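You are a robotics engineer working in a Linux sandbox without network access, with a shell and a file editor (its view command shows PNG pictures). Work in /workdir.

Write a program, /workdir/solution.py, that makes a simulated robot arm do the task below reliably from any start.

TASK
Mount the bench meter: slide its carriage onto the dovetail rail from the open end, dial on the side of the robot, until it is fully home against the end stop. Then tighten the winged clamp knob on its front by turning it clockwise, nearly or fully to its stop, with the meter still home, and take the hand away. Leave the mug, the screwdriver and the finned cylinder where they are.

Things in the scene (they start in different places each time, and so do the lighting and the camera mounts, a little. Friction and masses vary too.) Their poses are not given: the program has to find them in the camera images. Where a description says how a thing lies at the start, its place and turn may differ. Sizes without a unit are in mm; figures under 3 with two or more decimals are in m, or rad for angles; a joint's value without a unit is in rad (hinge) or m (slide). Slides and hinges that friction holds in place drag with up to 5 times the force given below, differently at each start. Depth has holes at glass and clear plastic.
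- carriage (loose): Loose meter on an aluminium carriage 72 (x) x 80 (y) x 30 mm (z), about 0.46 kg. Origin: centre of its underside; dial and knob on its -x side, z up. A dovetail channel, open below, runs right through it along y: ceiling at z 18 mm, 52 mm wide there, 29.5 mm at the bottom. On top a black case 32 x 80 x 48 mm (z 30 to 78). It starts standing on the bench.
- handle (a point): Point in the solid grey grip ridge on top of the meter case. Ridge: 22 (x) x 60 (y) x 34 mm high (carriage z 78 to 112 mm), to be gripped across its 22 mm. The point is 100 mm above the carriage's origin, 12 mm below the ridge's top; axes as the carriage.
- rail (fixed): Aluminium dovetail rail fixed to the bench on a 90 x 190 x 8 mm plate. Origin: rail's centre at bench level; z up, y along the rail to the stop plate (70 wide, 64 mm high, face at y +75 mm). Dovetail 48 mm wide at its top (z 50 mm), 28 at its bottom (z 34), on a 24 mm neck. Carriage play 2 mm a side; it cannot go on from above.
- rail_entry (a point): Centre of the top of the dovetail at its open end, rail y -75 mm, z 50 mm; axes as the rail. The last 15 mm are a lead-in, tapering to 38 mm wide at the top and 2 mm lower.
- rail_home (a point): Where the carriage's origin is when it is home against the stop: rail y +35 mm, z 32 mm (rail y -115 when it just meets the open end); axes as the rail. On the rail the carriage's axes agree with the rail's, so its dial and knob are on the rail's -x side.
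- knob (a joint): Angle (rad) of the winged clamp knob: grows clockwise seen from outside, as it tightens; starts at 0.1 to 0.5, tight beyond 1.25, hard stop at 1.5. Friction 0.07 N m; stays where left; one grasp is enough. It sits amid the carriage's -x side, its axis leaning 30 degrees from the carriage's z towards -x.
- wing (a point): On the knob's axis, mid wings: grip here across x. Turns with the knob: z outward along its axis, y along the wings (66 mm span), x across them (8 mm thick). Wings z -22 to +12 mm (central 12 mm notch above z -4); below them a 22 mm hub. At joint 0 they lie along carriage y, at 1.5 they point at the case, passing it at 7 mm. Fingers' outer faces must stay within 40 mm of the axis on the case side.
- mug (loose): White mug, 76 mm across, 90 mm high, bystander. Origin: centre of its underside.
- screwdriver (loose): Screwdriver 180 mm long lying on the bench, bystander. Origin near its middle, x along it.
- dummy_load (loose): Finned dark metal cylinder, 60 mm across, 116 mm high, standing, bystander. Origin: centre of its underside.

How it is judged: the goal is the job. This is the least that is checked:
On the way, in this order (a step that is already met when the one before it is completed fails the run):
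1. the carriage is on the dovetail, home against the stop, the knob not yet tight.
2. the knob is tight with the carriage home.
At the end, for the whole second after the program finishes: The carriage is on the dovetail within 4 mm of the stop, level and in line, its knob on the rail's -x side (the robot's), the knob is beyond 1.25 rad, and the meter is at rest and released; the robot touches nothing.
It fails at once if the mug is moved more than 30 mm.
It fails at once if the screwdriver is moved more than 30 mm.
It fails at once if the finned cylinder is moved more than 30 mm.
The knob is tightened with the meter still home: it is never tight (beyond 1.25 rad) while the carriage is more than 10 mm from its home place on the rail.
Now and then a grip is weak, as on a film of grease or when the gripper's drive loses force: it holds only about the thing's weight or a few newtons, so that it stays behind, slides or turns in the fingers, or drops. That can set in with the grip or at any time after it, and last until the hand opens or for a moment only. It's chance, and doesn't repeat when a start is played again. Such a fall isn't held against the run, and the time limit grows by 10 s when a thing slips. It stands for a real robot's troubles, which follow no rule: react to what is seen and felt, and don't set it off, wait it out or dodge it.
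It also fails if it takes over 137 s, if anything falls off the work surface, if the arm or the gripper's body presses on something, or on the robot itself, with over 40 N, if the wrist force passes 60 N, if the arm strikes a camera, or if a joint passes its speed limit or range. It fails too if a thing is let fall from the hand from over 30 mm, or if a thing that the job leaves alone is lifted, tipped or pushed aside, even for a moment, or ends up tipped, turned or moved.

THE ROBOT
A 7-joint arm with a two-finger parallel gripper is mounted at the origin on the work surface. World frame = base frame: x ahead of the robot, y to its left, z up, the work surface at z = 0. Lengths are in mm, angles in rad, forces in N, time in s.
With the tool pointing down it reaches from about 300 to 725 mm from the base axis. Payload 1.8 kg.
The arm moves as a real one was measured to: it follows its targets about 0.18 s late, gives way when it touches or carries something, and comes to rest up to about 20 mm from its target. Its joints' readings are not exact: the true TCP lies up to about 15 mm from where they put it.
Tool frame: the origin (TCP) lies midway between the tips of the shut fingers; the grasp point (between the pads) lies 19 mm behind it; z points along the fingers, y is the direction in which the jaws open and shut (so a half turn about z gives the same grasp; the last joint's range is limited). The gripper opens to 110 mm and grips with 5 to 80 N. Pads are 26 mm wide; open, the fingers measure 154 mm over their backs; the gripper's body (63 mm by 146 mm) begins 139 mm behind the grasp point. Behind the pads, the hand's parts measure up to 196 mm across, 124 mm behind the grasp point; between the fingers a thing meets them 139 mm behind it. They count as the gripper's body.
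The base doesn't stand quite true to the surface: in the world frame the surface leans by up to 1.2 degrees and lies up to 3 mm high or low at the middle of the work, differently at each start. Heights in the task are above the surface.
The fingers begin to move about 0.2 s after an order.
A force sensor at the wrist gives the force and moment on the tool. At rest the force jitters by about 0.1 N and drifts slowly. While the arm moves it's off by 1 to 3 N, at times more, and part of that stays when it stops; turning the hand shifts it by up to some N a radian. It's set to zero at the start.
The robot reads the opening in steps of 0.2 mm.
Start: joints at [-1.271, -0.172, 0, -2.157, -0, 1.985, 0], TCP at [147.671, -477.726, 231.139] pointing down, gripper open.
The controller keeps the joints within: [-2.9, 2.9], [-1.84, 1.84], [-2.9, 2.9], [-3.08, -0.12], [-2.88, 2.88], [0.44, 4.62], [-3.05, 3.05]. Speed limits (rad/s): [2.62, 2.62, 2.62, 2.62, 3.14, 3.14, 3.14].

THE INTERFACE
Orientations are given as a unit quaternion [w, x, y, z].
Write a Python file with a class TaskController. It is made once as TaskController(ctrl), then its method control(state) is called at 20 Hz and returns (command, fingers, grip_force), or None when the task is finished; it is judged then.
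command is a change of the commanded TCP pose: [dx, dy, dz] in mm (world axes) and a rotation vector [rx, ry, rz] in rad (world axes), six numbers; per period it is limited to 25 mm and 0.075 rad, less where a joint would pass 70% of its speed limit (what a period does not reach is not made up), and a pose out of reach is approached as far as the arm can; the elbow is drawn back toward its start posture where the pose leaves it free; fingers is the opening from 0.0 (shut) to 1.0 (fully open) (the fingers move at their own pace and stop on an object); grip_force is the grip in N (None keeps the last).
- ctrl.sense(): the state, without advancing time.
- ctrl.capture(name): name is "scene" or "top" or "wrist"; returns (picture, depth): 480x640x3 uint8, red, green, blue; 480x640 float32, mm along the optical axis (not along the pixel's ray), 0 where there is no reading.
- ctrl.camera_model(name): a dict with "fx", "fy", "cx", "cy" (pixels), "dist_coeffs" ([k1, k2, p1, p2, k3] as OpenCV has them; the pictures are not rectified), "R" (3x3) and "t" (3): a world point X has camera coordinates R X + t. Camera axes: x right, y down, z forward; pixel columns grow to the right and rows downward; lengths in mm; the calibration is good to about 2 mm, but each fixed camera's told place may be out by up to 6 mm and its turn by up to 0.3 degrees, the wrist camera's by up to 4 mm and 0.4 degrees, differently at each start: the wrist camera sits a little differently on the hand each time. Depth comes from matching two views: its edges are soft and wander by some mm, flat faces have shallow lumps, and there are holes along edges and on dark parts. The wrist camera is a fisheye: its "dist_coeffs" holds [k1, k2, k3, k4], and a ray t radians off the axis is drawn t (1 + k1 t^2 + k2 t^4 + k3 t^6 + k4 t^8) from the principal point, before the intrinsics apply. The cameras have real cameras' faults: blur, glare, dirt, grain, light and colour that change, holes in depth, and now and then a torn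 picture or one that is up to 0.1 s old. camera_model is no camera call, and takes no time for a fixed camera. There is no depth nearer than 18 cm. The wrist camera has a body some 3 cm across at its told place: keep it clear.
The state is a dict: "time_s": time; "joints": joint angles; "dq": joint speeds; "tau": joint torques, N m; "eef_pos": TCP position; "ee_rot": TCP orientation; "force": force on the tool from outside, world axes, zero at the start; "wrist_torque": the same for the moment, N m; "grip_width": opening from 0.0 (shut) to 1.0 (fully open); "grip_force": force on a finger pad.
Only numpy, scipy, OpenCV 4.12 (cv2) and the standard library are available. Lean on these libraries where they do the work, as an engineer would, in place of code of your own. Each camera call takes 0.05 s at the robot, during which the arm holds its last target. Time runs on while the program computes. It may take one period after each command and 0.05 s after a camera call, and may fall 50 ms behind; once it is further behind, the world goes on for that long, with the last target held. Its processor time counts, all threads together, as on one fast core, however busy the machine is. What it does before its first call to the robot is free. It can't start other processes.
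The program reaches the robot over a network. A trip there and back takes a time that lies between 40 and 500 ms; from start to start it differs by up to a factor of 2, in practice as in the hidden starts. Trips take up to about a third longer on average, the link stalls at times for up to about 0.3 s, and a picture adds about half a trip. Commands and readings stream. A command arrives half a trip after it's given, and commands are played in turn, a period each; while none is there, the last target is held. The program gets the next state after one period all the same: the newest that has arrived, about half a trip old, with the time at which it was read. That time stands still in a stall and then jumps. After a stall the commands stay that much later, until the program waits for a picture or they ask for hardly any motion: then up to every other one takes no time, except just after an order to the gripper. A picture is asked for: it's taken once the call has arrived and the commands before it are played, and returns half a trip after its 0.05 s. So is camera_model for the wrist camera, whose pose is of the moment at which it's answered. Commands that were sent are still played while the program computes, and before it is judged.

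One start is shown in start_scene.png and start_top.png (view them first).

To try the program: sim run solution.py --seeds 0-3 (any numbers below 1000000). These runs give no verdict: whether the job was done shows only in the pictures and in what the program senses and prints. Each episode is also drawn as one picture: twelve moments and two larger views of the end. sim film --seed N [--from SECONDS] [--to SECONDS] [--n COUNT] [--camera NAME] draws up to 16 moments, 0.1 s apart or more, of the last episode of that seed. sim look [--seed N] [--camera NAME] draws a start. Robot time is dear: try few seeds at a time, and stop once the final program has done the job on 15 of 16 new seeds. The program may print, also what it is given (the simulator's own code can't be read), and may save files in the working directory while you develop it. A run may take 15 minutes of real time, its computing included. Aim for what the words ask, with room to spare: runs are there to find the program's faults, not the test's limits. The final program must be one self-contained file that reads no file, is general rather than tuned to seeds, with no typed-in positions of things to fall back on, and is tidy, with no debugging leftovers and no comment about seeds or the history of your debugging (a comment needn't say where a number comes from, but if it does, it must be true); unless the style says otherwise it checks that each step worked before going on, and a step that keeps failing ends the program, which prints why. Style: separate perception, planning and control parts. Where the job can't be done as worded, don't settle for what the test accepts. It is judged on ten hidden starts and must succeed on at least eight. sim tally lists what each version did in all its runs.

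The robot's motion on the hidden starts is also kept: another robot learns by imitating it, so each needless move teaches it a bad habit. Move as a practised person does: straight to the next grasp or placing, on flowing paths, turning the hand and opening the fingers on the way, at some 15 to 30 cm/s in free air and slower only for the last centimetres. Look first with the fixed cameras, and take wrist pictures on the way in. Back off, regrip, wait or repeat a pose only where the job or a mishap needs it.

View /workdir/start_scene.png

View /workdir/start_top.png

```bash
cd /workdir; ls -la; sim --help; sim run --help; sim look --help; sim film --help; nproc; python3 -c "import numpy,scipy,cv2,sys;print(sys.version,numpy.__version__,scipy.__version__)"; pip list 2>/dev/null
```

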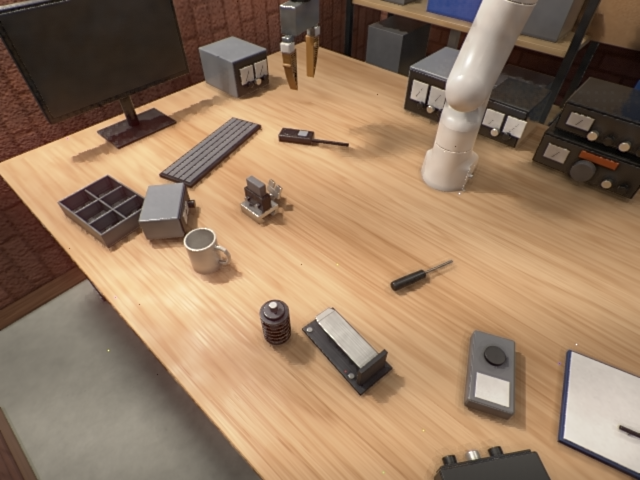

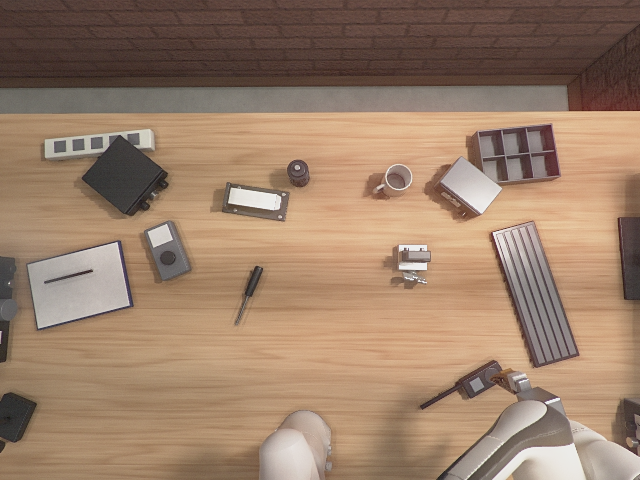

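```text
total 844
drwxr-xr-x  3 agent agent   4096 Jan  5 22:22 .
drwxr-xr-x 23 root  root    4096 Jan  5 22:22 ..
drwxr-xr-x  2 agent agent   4096 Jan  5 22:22 pics
-rw-r--r--  1 agent agent 395320 Jan  1  1970 start_scene.png
-rw-r--r--  1 agent agent 452224 Jan  1  1970 start_top.png
usage: sim [-h] {run,look,film,tally} ...

positional arguments:
  {run,look,film,tally}

options:
  -h, --help            show this help message and exit
usage: sim run [-h] [--seeds SEEDS] [--film] program

positional arguments:
  program

options:
  -h, --help     show this help message and exit
  --seeds SEEDS
  --film
usage: sim look [-h] [--seed SEED] [--camera CAMERA]

options:
  -h, --help       show this help message and exit
  --seed SEED
  --camera CAMERA
usage: sim film [-h] [--seed SEED] [--from START] [--to STOP] [--n N]
                [--camera CAMERA]

options:
  -h, --help       show this help message and exit
  --seed SEED
  --from START
  --to STOP
  --n N
  --camera CAMERA
4
3.13.15 (main, Aug  5 2026, 12:25:43) [GCC 15.3.0] 2.3.5 1.16.1
```

```bash
cd /workdir; mkdir -p dev data; cat > dev/grab.py <<'E'
import numpy as np, pickle, time, os
class TaskController:
    def __init__(s,ctrl):
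        s.c=ctrl
    def control(s,state):
        d={'state':state}
        for n in ('top','scene','wrist'):
            d[n]=[s.c.capture(n) for _ in range(2 if n!='wrist' else 1)]
            print(n,s.c.sense()['time_s'])
            d[n+'_m']=s.c.camera_model(n)
            print(n,s.c.sense()['time_s'])
        k=int(abs(d['top_m']['t'][0])*1000)
        pickle.dump(d,open(f'/workdir/data/start_{k}.pkl','wb'))
        print(k,state,d['top_m'],d['scene_m'],d['wrist_m'])
        return None
E
sim run dev/grab.py --seeds 0-1; ls data pics
```

```text
seed 0: ran (4.38 s)
  peaks (forces smoothed over 0.04 s; joint_speed as a share of its limit): {'wrist_N': 0.05, 'joint_speed': 0.0}
  printed:
    top 0.9333
    top 0.9333
    scene 2.025
    scene 2.025
    wrist 2.575
    wrist 2.9083
    66841 {'time_s': 0.0, 'joints': array([-1.27100800e+00, -1.72912837e-01,  1.51893888e-05, -2.16017114e+00,
           -8.36013914e-08,  1.98522822e+00,  1.48908162e-05]), 'dq': array([-8.92054597e-04, -3.51658000e-04, -6.11442683e-04, -9.47306789e-05,
            3.66544693e-04,  1.27122063e-03,  3.59815010e-04]), 'tau': array([-1.07286876e-01, -2.68295797e+01, -2.74794757e-01,  2.55197289e+01,
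            7.60976560e-01,  2.75098851e+00,  1.92484842e-02]), 'eef_pos': array([ 147.29532182, -476.49870472,  230.11401402]), 'ee_rot': array([-6.01415208e-04,  8.04772249e-01, -5.93582847e-01, -8.17682486e-04]), 'force': array([0., 0., 0.]), 'wrist_torque': array([-0.00312758, -0.00202303, -0.00470438]), 'grip_force': 0.0, 'grip_width': 1.0} {'fx': 412.8933333333333, 'fy': 412.8933333333333, 'cx': 319.5, 'cy': 239.5, 'dist_coeffs': array([-0.,  0.,  0.,  0.,  0.]), 'R': array([[ 0.01101262, -0.99987775, -0.01110008],
           [-0.99131844, -0.00946248, -0.13114193],
           [ 0.13102086,  0.01244793, -0.99130146]]), 't': array([ -66.84191714,  560.16544362, 1171.26771749])} {'fx': 391.81, 'fy': 391.29, 'cx': 319.48, 'cy': 238.18, 'dist_coeffs': array([-0.05131,  0.06301, -0.00028,  0.00131, -0.0217 ]), 'R': array([[-0.65507835,  0.75539404,  0.01588117],
           [ 0.56102906,  0.50038868, -0.65943731],
           [-0.50608177, -0.4230733 , -0.7515918 ]]), 't': array([ 405.67216455, -220.24744061, 1251.40341508])} {'fx': 419.3, 'fy': 419.0, 'cx': 319.5, 'cy': 239.5, 'dist_coeffs': array([-0.012,  0.   ,  0.   ,  0.   ]), 'R': array([[-0.95520067, -0.29595693,  0.00108208],
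           [-0.28673438,  0.92632823,  0.2443346 ],
           [-0.07331488,  0.23307831, -0.96969038]]), 't': array([ 21.79057304, 453.01835459, 579.44162959])}
seed 1: ran (4.19 s)
  peaks (forces smoothed over 0.04 s; joint_speed as a share of its limit): {'wrist_N': 0.05, 'joint_speed': 0.0}
  printed:
    top 0.8833
    top 0.8833
    scene 1.9167
    scene 1.9167
    wrist 2.425
    wrist 2.7417
    79308 {'time_s': 0.0, 'joints': array([-1.27099572e+00, -1.72910894e-01, -3.62024934e-05, -2.16018494e+00,
            2.83761754e-06,  1.98524892e+00, -4.02002108e-06]), 'dq': array([-7.70448317e-04, -1.52778976e-05,  4.41074838e-04,  5.19638136e-04,
            1.40603132e-04,  1.11946004e-03,  8.46090658e-04]), 'tau': array([ 4.22391621e-01, -2.69988808e+01,  3.55149653e-01,  2.55097023e+01,
            8.18267462e-01,  2.73978614e+00,  1.80860541e-02]), 'eef_pos': array([ 147.27903244, -476.50489231,  230.10833936]), 'ee_rot': array([-6.04601507e-04,  8.04766134e-01, -5.93591142e-01, -8.12254185e-04]), 'force': array([0., 0., 0.]), 'wrist_torque': array([ 0.00464233, -0.01062143,  0.00314246]), 'grip_force': 0.0, 'grip_width': 1.0} {'fx': 412.8933333333333, 'fy': 412.8933333333333, 'cx': 319.5, 'cy': 239.5, 'dist_coeffs': array([-0.,  0.,  0.,  0.,  0.]), 'R': array([[ 0.01467434, -0.99952875,  0.0269617 ],
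           [-0.99275941, -0.01777942, -0.11879664],
           [ 0.11922002, -0.02502322, -0.99255248]]), 't': array([ -79.30803888,  562.21815662, 1154.99954554])} {'fx': 391.81, 'fy': 391.29, 'cx': 319.48, 'cy': 238.18, 'dist_coeffs': array([-0.05131,  0.06301, -0.00028,  0.00131, -0.0217 ]), 'R': array([[-0.68984661,  0.72394787, -0.00333842],
           [ 0.54541418,  0.51667927, -0.65997417],
           [-0.476062  , -0.45710176, -0.75128087]]), 't': array([ 442.60864278, -232.86531008, 1233.14146812])} {'fx': 419.3, 'fy': 419.0, 'cx': 319.5, 'cy': 239.5, 'dist_coeffs': array([-0.012,  0.   ,  0.   ,  0.   ]), 'R': array([[-0.95521103, -0.29592353,  0.00107537],
           [-0.28670339,  0.92633727,  0.24433672],
           [-0.07330114,  0.23308482, -0.96968985]]), 't': array([ 21.79329121, 453.01517724, 579.44083427])}
2 run
data:
start_66841.pkl
start_79308.pkl

pics:
```

```bash
cd /workdir; for s in 1 2 3 4 5 6; do sim look --seed $s --camera top; done; sim look --seed 0 --camera wrist; ls pics
cat > dev/v.py <<'E'
import pickle,cv2,numpy as np,glob
from scipy.spatial.transform import Rotation as Ro
rows=[]
for f in sorted(glob.glob('data/start_*.pkl')):
    d=pickle.load(open(f,'rb'))
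    r=[]
    for n in ('top','scene'):
        m=d[n+'_m'];im,z=d[n][0]
        K=np.array([[m['fx'],0,m['cx']],[0,m['fy'],m['cy']],[0,0,1]])
        uv=np.stack(np.meshgrid(np.arange(640.),np.arange(480.)),-1).reshape(-1,1,2)
        xy=cv2.undistortPoints(uv,K,m['dist_coeffs']).reshape(480,640,2)
        P=(np.dstack([xy,np.ones((480,640))])*z[...,None]-m['t'])@m['R']
        c=cv2.applyColorMap(np.clip((P[...,2]+20)/150*255,0,255).astype('u1'),cv2.COLORMAP_TURBO);c[z==0]=0
        r.append(c); print(n,-m['R'].T@m['t'])
    rows.append(np.hstack(r))
    s=d['state'];R=Ro.from_quat(s['ee_rot'],scalar_first=True).as_matrix();m=d['wrist_m']
    print(R, R.T@(-m['R'].T@m['t']-s['eef_pos']),R.T@m['R'].T)
cv2.imwrite('pics/d.png',np.vstack(rows))
E
python3 dev/v.py
```

View /workdir/pics/d.png

```text
picture: /workdir/pics/look_1.png
picture: /workdir/pics/look_2.png
picture: /workdir/pics/look_3.png
picture: /workdir/pics/look_4.png
picture: /workdir/pics/look_5.png
picture: /workdir/pics/look_6.png
picture: /workdir/pics/look_7.png
look_1.png
look_2.png
look_3.png
look_4.png
look_5.png
look_6.png
look_7.png
top [ 402.57793727  -76.11304509 1233.79862252]
scene [1022.62471729  333.20236454  788.86261118]
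[[ 2.95317470e-01 -9.55398990e-01 -6.02116844e-04]
 [-9.55397023e-01 -2.95318084e-01  1.93872914e-03]
 [-2.03007585e-03  2.72005706e-06 -9.99997939e-01]] [  81.65620942  -22.65961469 -221.21960718] [[ 6.66728178e-04 -9.70184927e-01 -2.42364939e-01]
 [ 9.99999194e-01  3.84921812e-04  1.21008551e-03]
 [-1.08071517e-03 -2.42365551e-01  9.70184401e-01]]
top [ 421.61209433  -40.37294661 1215.32556871]
scene [1019.39190809  363.56223444  774.22812085]
[[ 2.95297792e-01 -9.55405080e-01 -5.89577122e-04]
 [-9.55403115e-01 -2.95298381e-01  1.93741941e-03]
 [-2.02512152e-03 -8.83185697e-06 -9.99997949e-01]] [  81.6542325   -22.66062951 -221.22349025] [[ 6.52378505e-04 -9.70183200e-01 -2.42371890e-01]
 [ 9.99999198e-01  3.69825129e-04  1.21127848e-03]
 [-1.08552682e-03 -2.42372486e-01  9.70182663e-01]]
```

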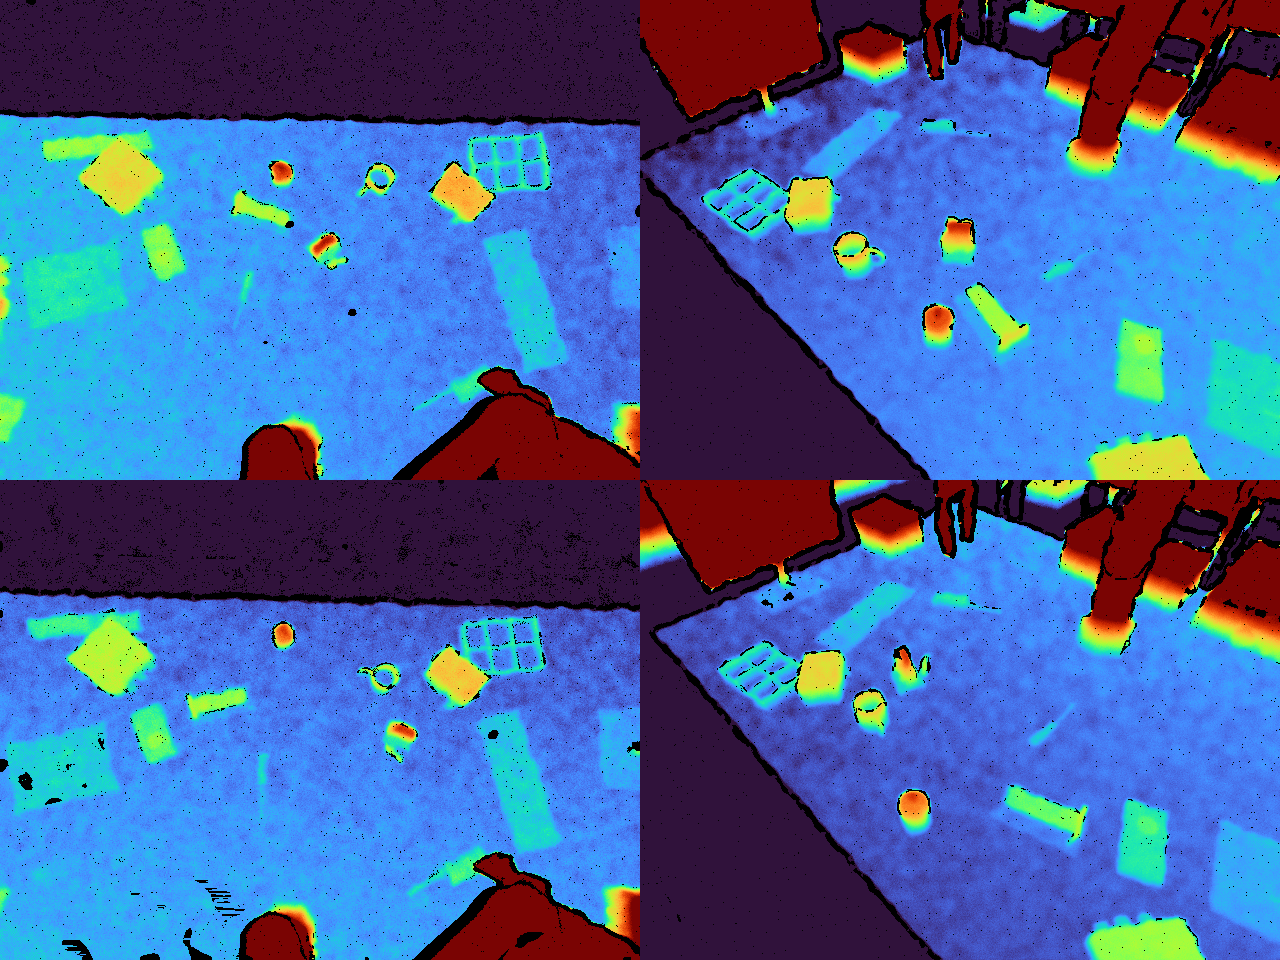

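```bash
cd /workdir; for s in 7 8 9 10 11 12; do sim look --seed $s --camera top; done; python3 -c "
import cv2,numpy as np
I=[cv2.imread(f'pics/look_{i}.png') for i in [1,2,3,4,5,6,8,9,10,11,12,13]]
print(I[0].shape)
I=[cv2.resize(i[110:380,140:500],None,fx=1.4,fy=1.4) for i in I]
cv2.imwrite('pics/d.png',np.vstack([np.hstack(I[k:k+3]) for k in range(0,12,3)]))"
```

View /workdir/pics/d.png

View /workdir/pics/look_7.png

```text
picture: /workdir/pics/look_8.png
picture: /workdir/pics/look_9.png
picture: /workdir/pics/look_10.png
picture: /workdir/pics/look_11.png
picture: /workdir/pics/look_12.png
picture: /workdir/pics/look_13.png
(480, 640, 3)
```

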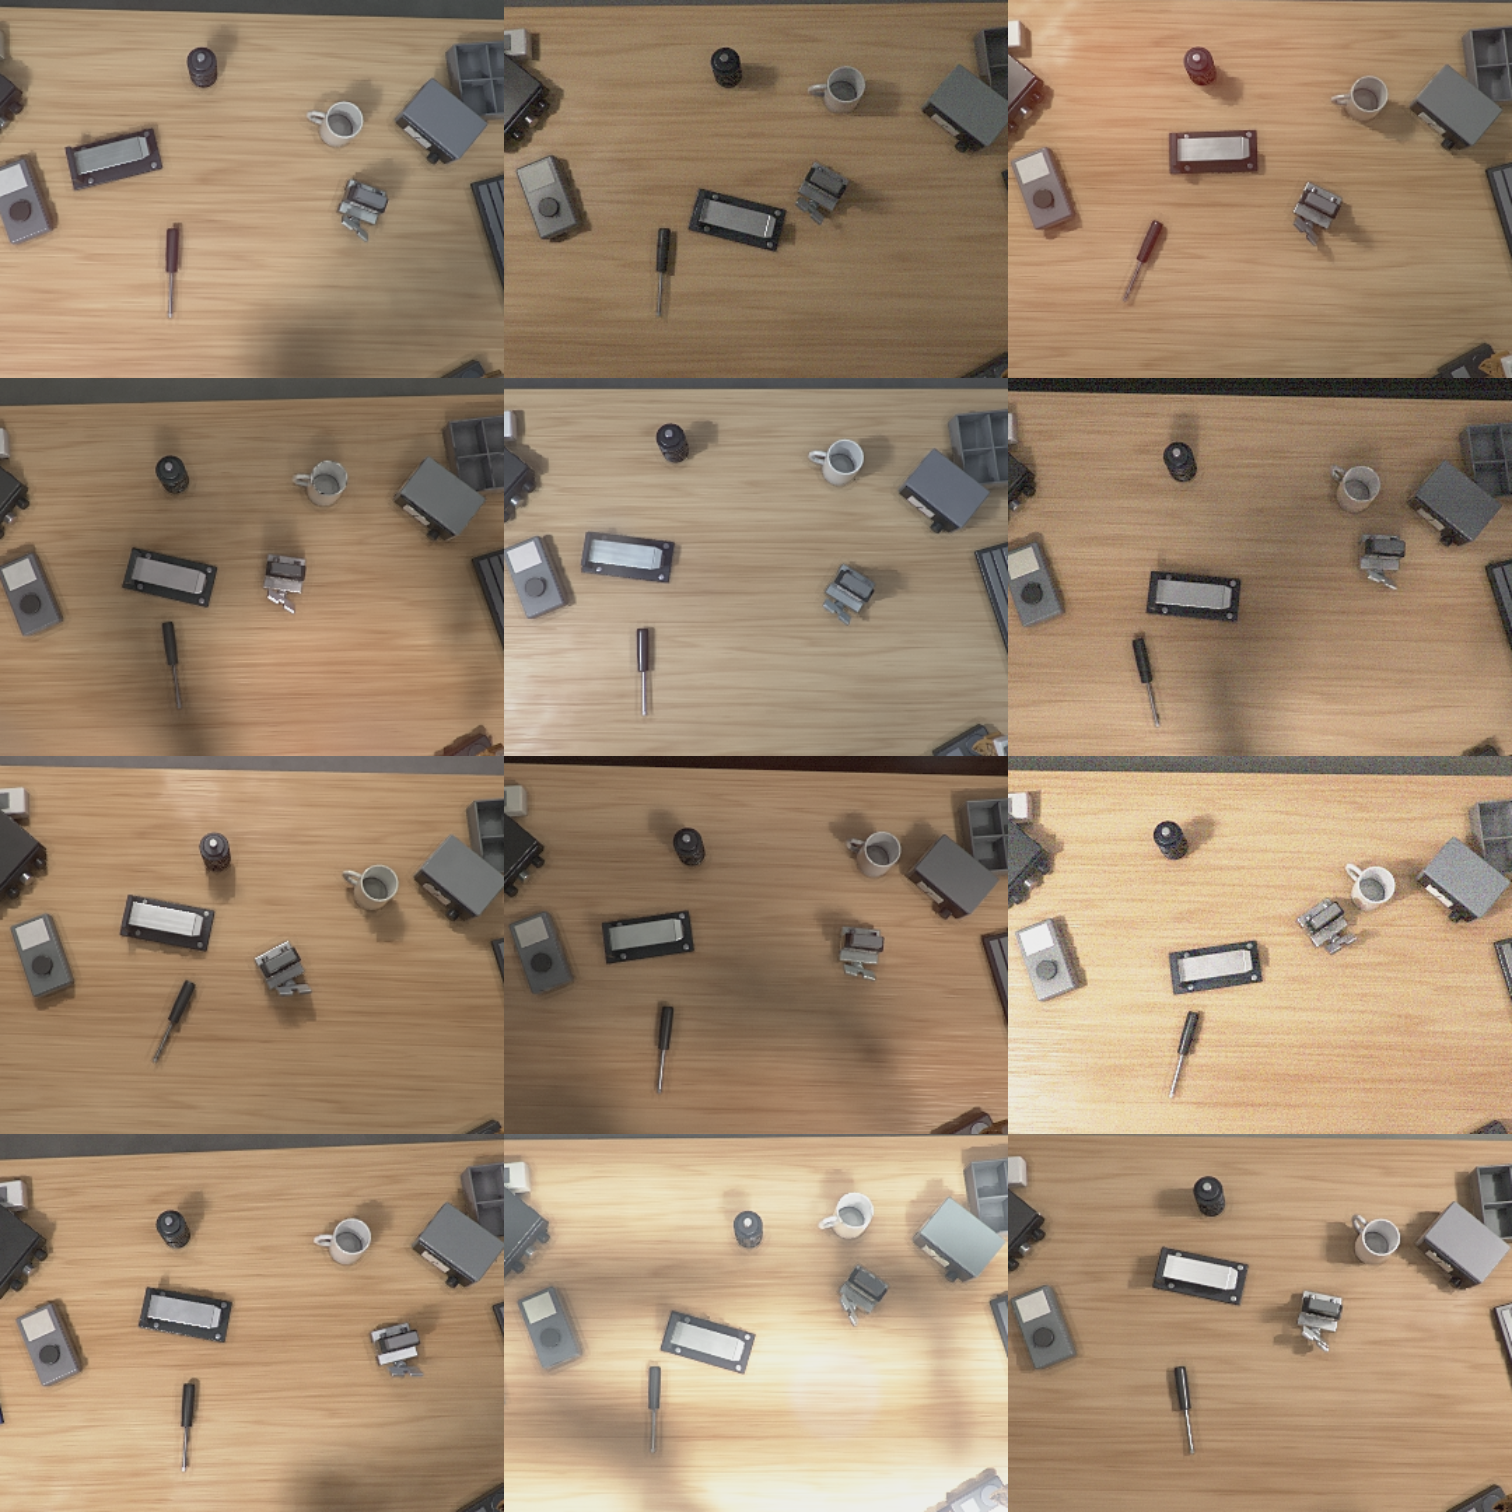

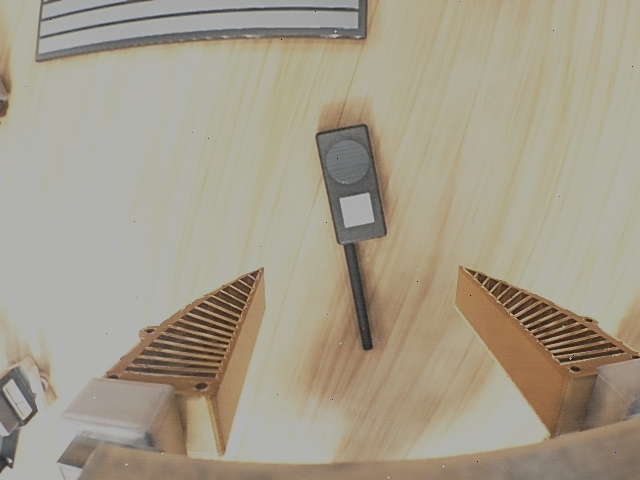

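```bash
cd /workdir; cat > dev/coarse.py <<'E'
import numpy as np, cv2
from scipy import ndimage
from scipy.spatial.transform import Rotation as Rot
def cloud(m,z,step=1):
    K=np.array([[m['fx'],0,m['cx']],[0,m['fy'],m['cy']],[0,0,1]])
    v,u=np.nonzero(z[::step,::step]>0);v=v*step;u=u*step
    xy=cv2.undistortPoints(np.c_[u,v].astype('f4')[:,None],K,m['dist_coeffs'])[:,0]
    return (np.c_[xy,np.ones(len(xy))]*z[v,u][:,None]-m['t'])@m['R']
def coarse(m,z):
    P=cloud(m,z);r=np.hypot(P[:,0],P[:,1]);P=P[(r>250)&(r<780)&(P[:,0]>150)]
    Q=P[::7];w=np.abs(Q[:,2])<20
    for t in (8,5,3,3):
        c=np.linalg.lstsq(np.c_[Q[w,:2],np.ones(w.sum())],Q[w,2],rcond=None)[0];w=np.abs(Q[:,2]-Q[:,:2]@c[:2]-c[2])<t
    h=P[:,2]-P[:,:2]@c[:2]-c[2]
    out={}
    for name,lo,hi,ex in(('rail',38,72,(46,14)),('car',92,125,(17,6.5))):
        k=(h>lo)&(h<hi);S=P[k];ij=((S[:,:2]+800)/5).astype(int);g=np.zeros((320,320),bool);g[ij[:,0],ij[:,1]]=1
        L,n=ndimage.label(g,np.ones((3,3)));l=L[ij[:,0],ij[:,1]];best=1e9
        for i in range(1,n+1):
            s=S[l==i]
            if len(s)<50:continue
            e,V=np.linalg.eigh(np.cov(s[:,:2].T));e=np.sqrt(e);d=abs(e[1]-ex[0])+2*abs(e[0]-ex[1])
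            if d<best:
                best=d;y=V[:,1]*np.sign(V[1,1]);p=s[:,:2].mean(0);out[name]=(np.r_[p,p@c[:2]+c[2]],np.arctan2(-y[0],y[1]),e)
    return out,c
E
cat dev/coarse.py > dev/ex1.py; cat >> dev/ex1.py <<'E'
import pickle
def down(yaw): return Rot.from_euler('z',yaw)*Rot.from_euler('x',np.pi)
class TaskController:
    def __init__(s,ctrl):
        s.c=ctrl;s.g=s.run();s.log=[];s.pics=[];s.f=1.;s.F=60
    def control(s,state):
        s.s=state
        try: c=next(s.g)
        except StopIteration:
            pickle.dump((s.log,s.pics),open('/workdir/data/ex1.pkl','wb'));return None
        s.log.append((state,s.p.copy(),s.R.as_matrix()))
        return c,s.f,s.F
    def move(s,p,R,T,hold=0):
        p0,R0=s.p.copy(),s.R;n=int(T*20);rv=(R*R0.inv()).as_rotvec()
        for i in range(1,n+1):
            u=i/n;u=u**3*(10-15*u+6*u*u);q=p0+u*(p-p0);Q=Rot.from_rotvec(rv*u)*R0
            c=np.r_[q-s.p,(Q*s.R.inv()).as_rotvec()];s.p,s.R=q,Q;yield c
        for i in range(int(hold*20)): yield np.zeros(6)
    def pic(s,tag,n='wrist'):
        a=s.c.capture(n);st=s.c.sense();m=s.c.camera_model(n);s.pics.append((tag,a,m,st,s.c.sense()))
    def run(s):
        s.p=s.s['eef_pos'].copy();s.R=Rot.from_quat(s.s['ee_rot'],scalar_first=True)
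        s.pic('top','top');o,c=coarse(s.pics[0][2],s.pics[0][1][1]);print(o,c)
        p,yaw,_=o['car'];R=down(yaw+np.pi/2)
        yield from s.move(p+[-60,-60,230],down(.2),2.2,.7);s.pic('side')
        Rk=Rot.from_euler('z',yaw)*Rot.from_euler('y',-np.pi/6)
        k=p+Rot.from_euler('z',yaw).apply([-55,0,70])
        yield from s.move(k+Rk.apply([0,0,110]),Rk*down(np.pi/2-.3),2.6,.8);s.pic('knob0')
        s.f=.3
        yield from s.move(k+Rk.apply([0,0,50]),Rk*down(np.pi/2-.3),1,.8);s.pic('knob1')
        yield from s.move(p+[0,0,190],R,1.2,0);s.f=.8
        yield from s.move(p+[0,0,150],R,.8,.8);s.pic('above')
        e=p+[0,0,150]-s.s['eef_pos'];print(e)
        yield from s.move(p+[0,0,86]+e,R,1,.8);s.pic('at')
        s.f=0
        yield from s.move(s.p,R,.1,1.5);s.pic('grip')
        yield from s.move(s.p+[0,0,45],R,1,.8);s.pic('lift')
        r,ry,_=o['rail'];Rr=Rot.from_euler('z',ry)
        q=r+Rr.apply([0,-165,130])+e
        yield from s.move(q,down(ry+np.pi/2),1.8,1);s.pic('pre')
        for d in ([10,0,0],[-10,0,0],[0,0,0],[0,0,10],[0,0,-5],[0,-15,0],[0,0,0]):
            yield from s.move(q+d,s.R,1.2,.3)
        s.pic('pre2');s.pic('scene','scene')
E
sim run dev/ex1.py --seeds 3
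```

```text
seed 3: ran (39.87 s, 0.11 s of it while the program computed)
  peaks (forces smoothed over 0.04 s; joint_speed as a share of its limit): {'wrist_N': 6.46, 'joint_speed': 0.58}
  printed:
    {'rail': (array([ 6.02690326e+02,  4.39021803e+01, -4.17276274e-01]), np.float64(0.07945294970265325), array([13.43367109, 46.23847101])), 'car': (array([ 488.70975451, -184.8870852 ,   -3.25930683]), np.float64(-0.4160854900561817), array([ 6.22168802, 16.58655276]))} [ 1.77135542e-02  3.59732576e-03 -1.12509945e+01]
    [ 0.39539966  3.83391542 -2.07718349]
seed 3 drawn, picture: /workdir/pics/film_3_3.png
1 run
```

View /workdir/pics/film_3_3.png

```bash
cd /workdir; python3 -c "import matplotlib" ; cat > dev/v.py <<'E'
import pickle,cv2,numpy as np
log,pics=pickle.load(open('data/ex1.pkl','rb'))
P=[p for p in pics if p[0] not in('top','scene')]
I=[p[1][0][...,::-1] for p in P]
cv2.imwrite('pics/a.png',np.vstack([np.hstack(I[k:k+3]) for k in (0,3,6)]))
D=[]
for p in P:
    m=p[2];z=p[1][1]
    K=np.array([[m['fx'],0,m['cx']],[0,m['fy'],m['cy']],[0,0,1]])
    uv=np.stack(np.meshgrid(np.arange(640.),np.arange(480.)),-1).reshape(-1,1,2)
    xy=cv2.fisheye.undistortPoints(uv,K,m['dist_coeffs']).reshape(480,640,2)
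    X=(np.dstack([xy,np.ones((480,640))])*z[...,None]-m['t'])@m['R']
    c=cv2.applyColorMap(np.clip((X[...,2]+20)/190*255,0,255).astype('u1'),cv2.COLORMAP_TURBO);c[z==0]=0;D.append(c)
    print(p[0],p[3]['time_s'],p[4]['time_s'],p[3]['eef_pos'],p[4]['eef_pos'],p[3]['force'],p[3]['wrist_torque'],p[3]['grip_width']*110,p[3]['grip_force'])
cv2.imwrite('pics/d.png',np.vstack([np.hstack(D[k:k+3]) for k in (0,3,6)]))
E
python3 dev/v.py
```

View /workdir/pics/a.png

View /workdir/pics/d.png

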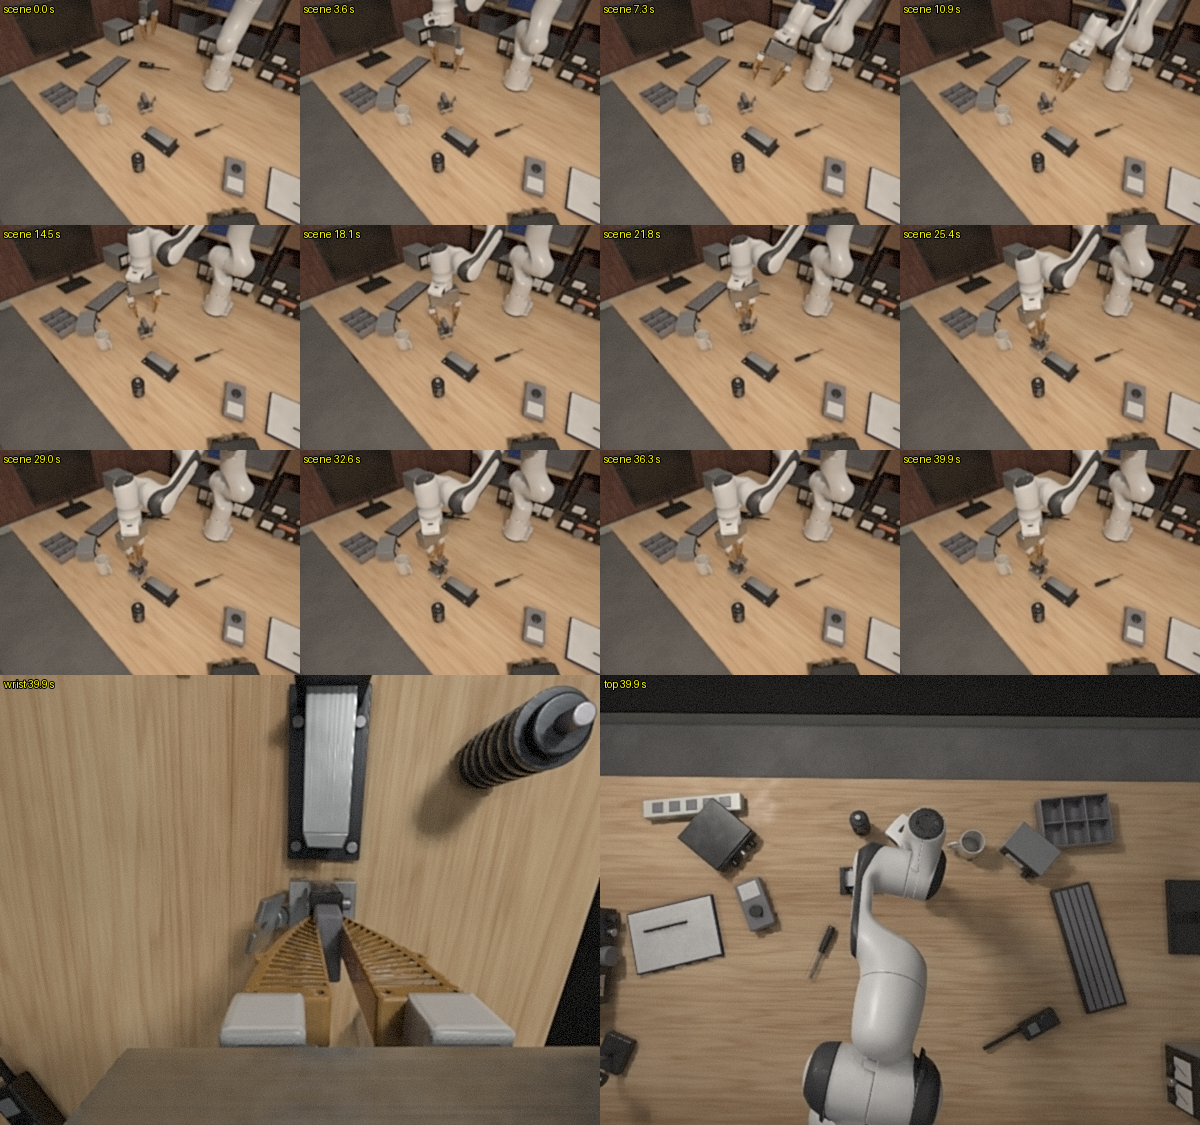

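```text
side 3.8917 4.225 [ 421.71408239 -240.28038594  224.09373861] [ 421.69749003 -240.2858502   224.0156024 ] [-0.32480927  0.10157687 -0.13919041] [-0.02035966  0.03153124 -0.00839762] 110.0 0.0
knob0 8.175 8.5083 [ 392.47819311 -144.99722414  160.74667141] [ 392.46941871 -145.00192408  160.73817083] [-0.34823541 -0.19429499 -0.42225761] [0.44566386 1.06253721 0.02443988] 110.0 0.0
knob1 10.8583 11.1917 [ 412.90127278 -150.29893876  110.53649617] [ 412.91327627 -150.28659233  110.54601933] [-0.26464691 -0.23142924 -0.4243204 ] [0.44647214 1.0740909  0.0018516 ] 33.09954751131222 0.0
above 14.55 14.8833 [ 488.37303818 -188.67221808  148.8686225 ] [ 488.41282798 -188.56757981  148.87116009] [-0.28257306 -0.22674308 -0.17388287] [-0.02985571 -0.01861802  0.00333797] 88.09954751131221 0.0
at 17.2333 17.5667 [ 489.25844704 -184.16764658   81.97185318] [ 489.29991935 -184.07077751   81.9677863 ] [-0.06093541 -0.2163721  -0.02287234] [-0.03037114 -0.02225648 -0.01157938] 88.09954751131221 0.0
grip 19.7167 20.05 [ 491.46011901 -184.59619874   82.42211824] [ 491.45625573 -184.60730884   82.42878607] [-1.23962363 -0.05533424  3.00690428] [-0.22808452  0.3502182   0.00089093] 19.90950226244344 59.70514649656252
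lift 22.4 22.7333 [ 491.00945424 -182.01040551  112.42353916] [ 491.01916104 -181.98661439  112.42809469] [-0.18895068 -0.07738505 -5.90288226] [-0.05931127 -0.1224544   0.00467952] 19.90950226244344 59.660951446567196
pre 26.0833 26.4167 [ 614.62596699 -113.93828007  115.81063139] [ 614.60789551 -113.97753908  115.79663902] [-0.22458735  0.07579942 -6.04846359] [-0.13362281 -0.10262004 -0.00209212] 19.90950226244344 59.658621576527366
pre2 37.4667 37.8 [ 615.76609343 -120.5890316   113.66845043] [ 615.76127783 -120.58904222  113.66710104] [ 0.1896107  -0.13137129 -5.62525472] [-5.75647563e-02 -1.74224583e-01  1.73682663e-04] 19.90950226244344 59.65868614533974
Traceback (most recent call last):
  File "<string>", line 1, in <module>
    import matplotlib
ModuleNotFoundError: No module named 'matplotlib'
```

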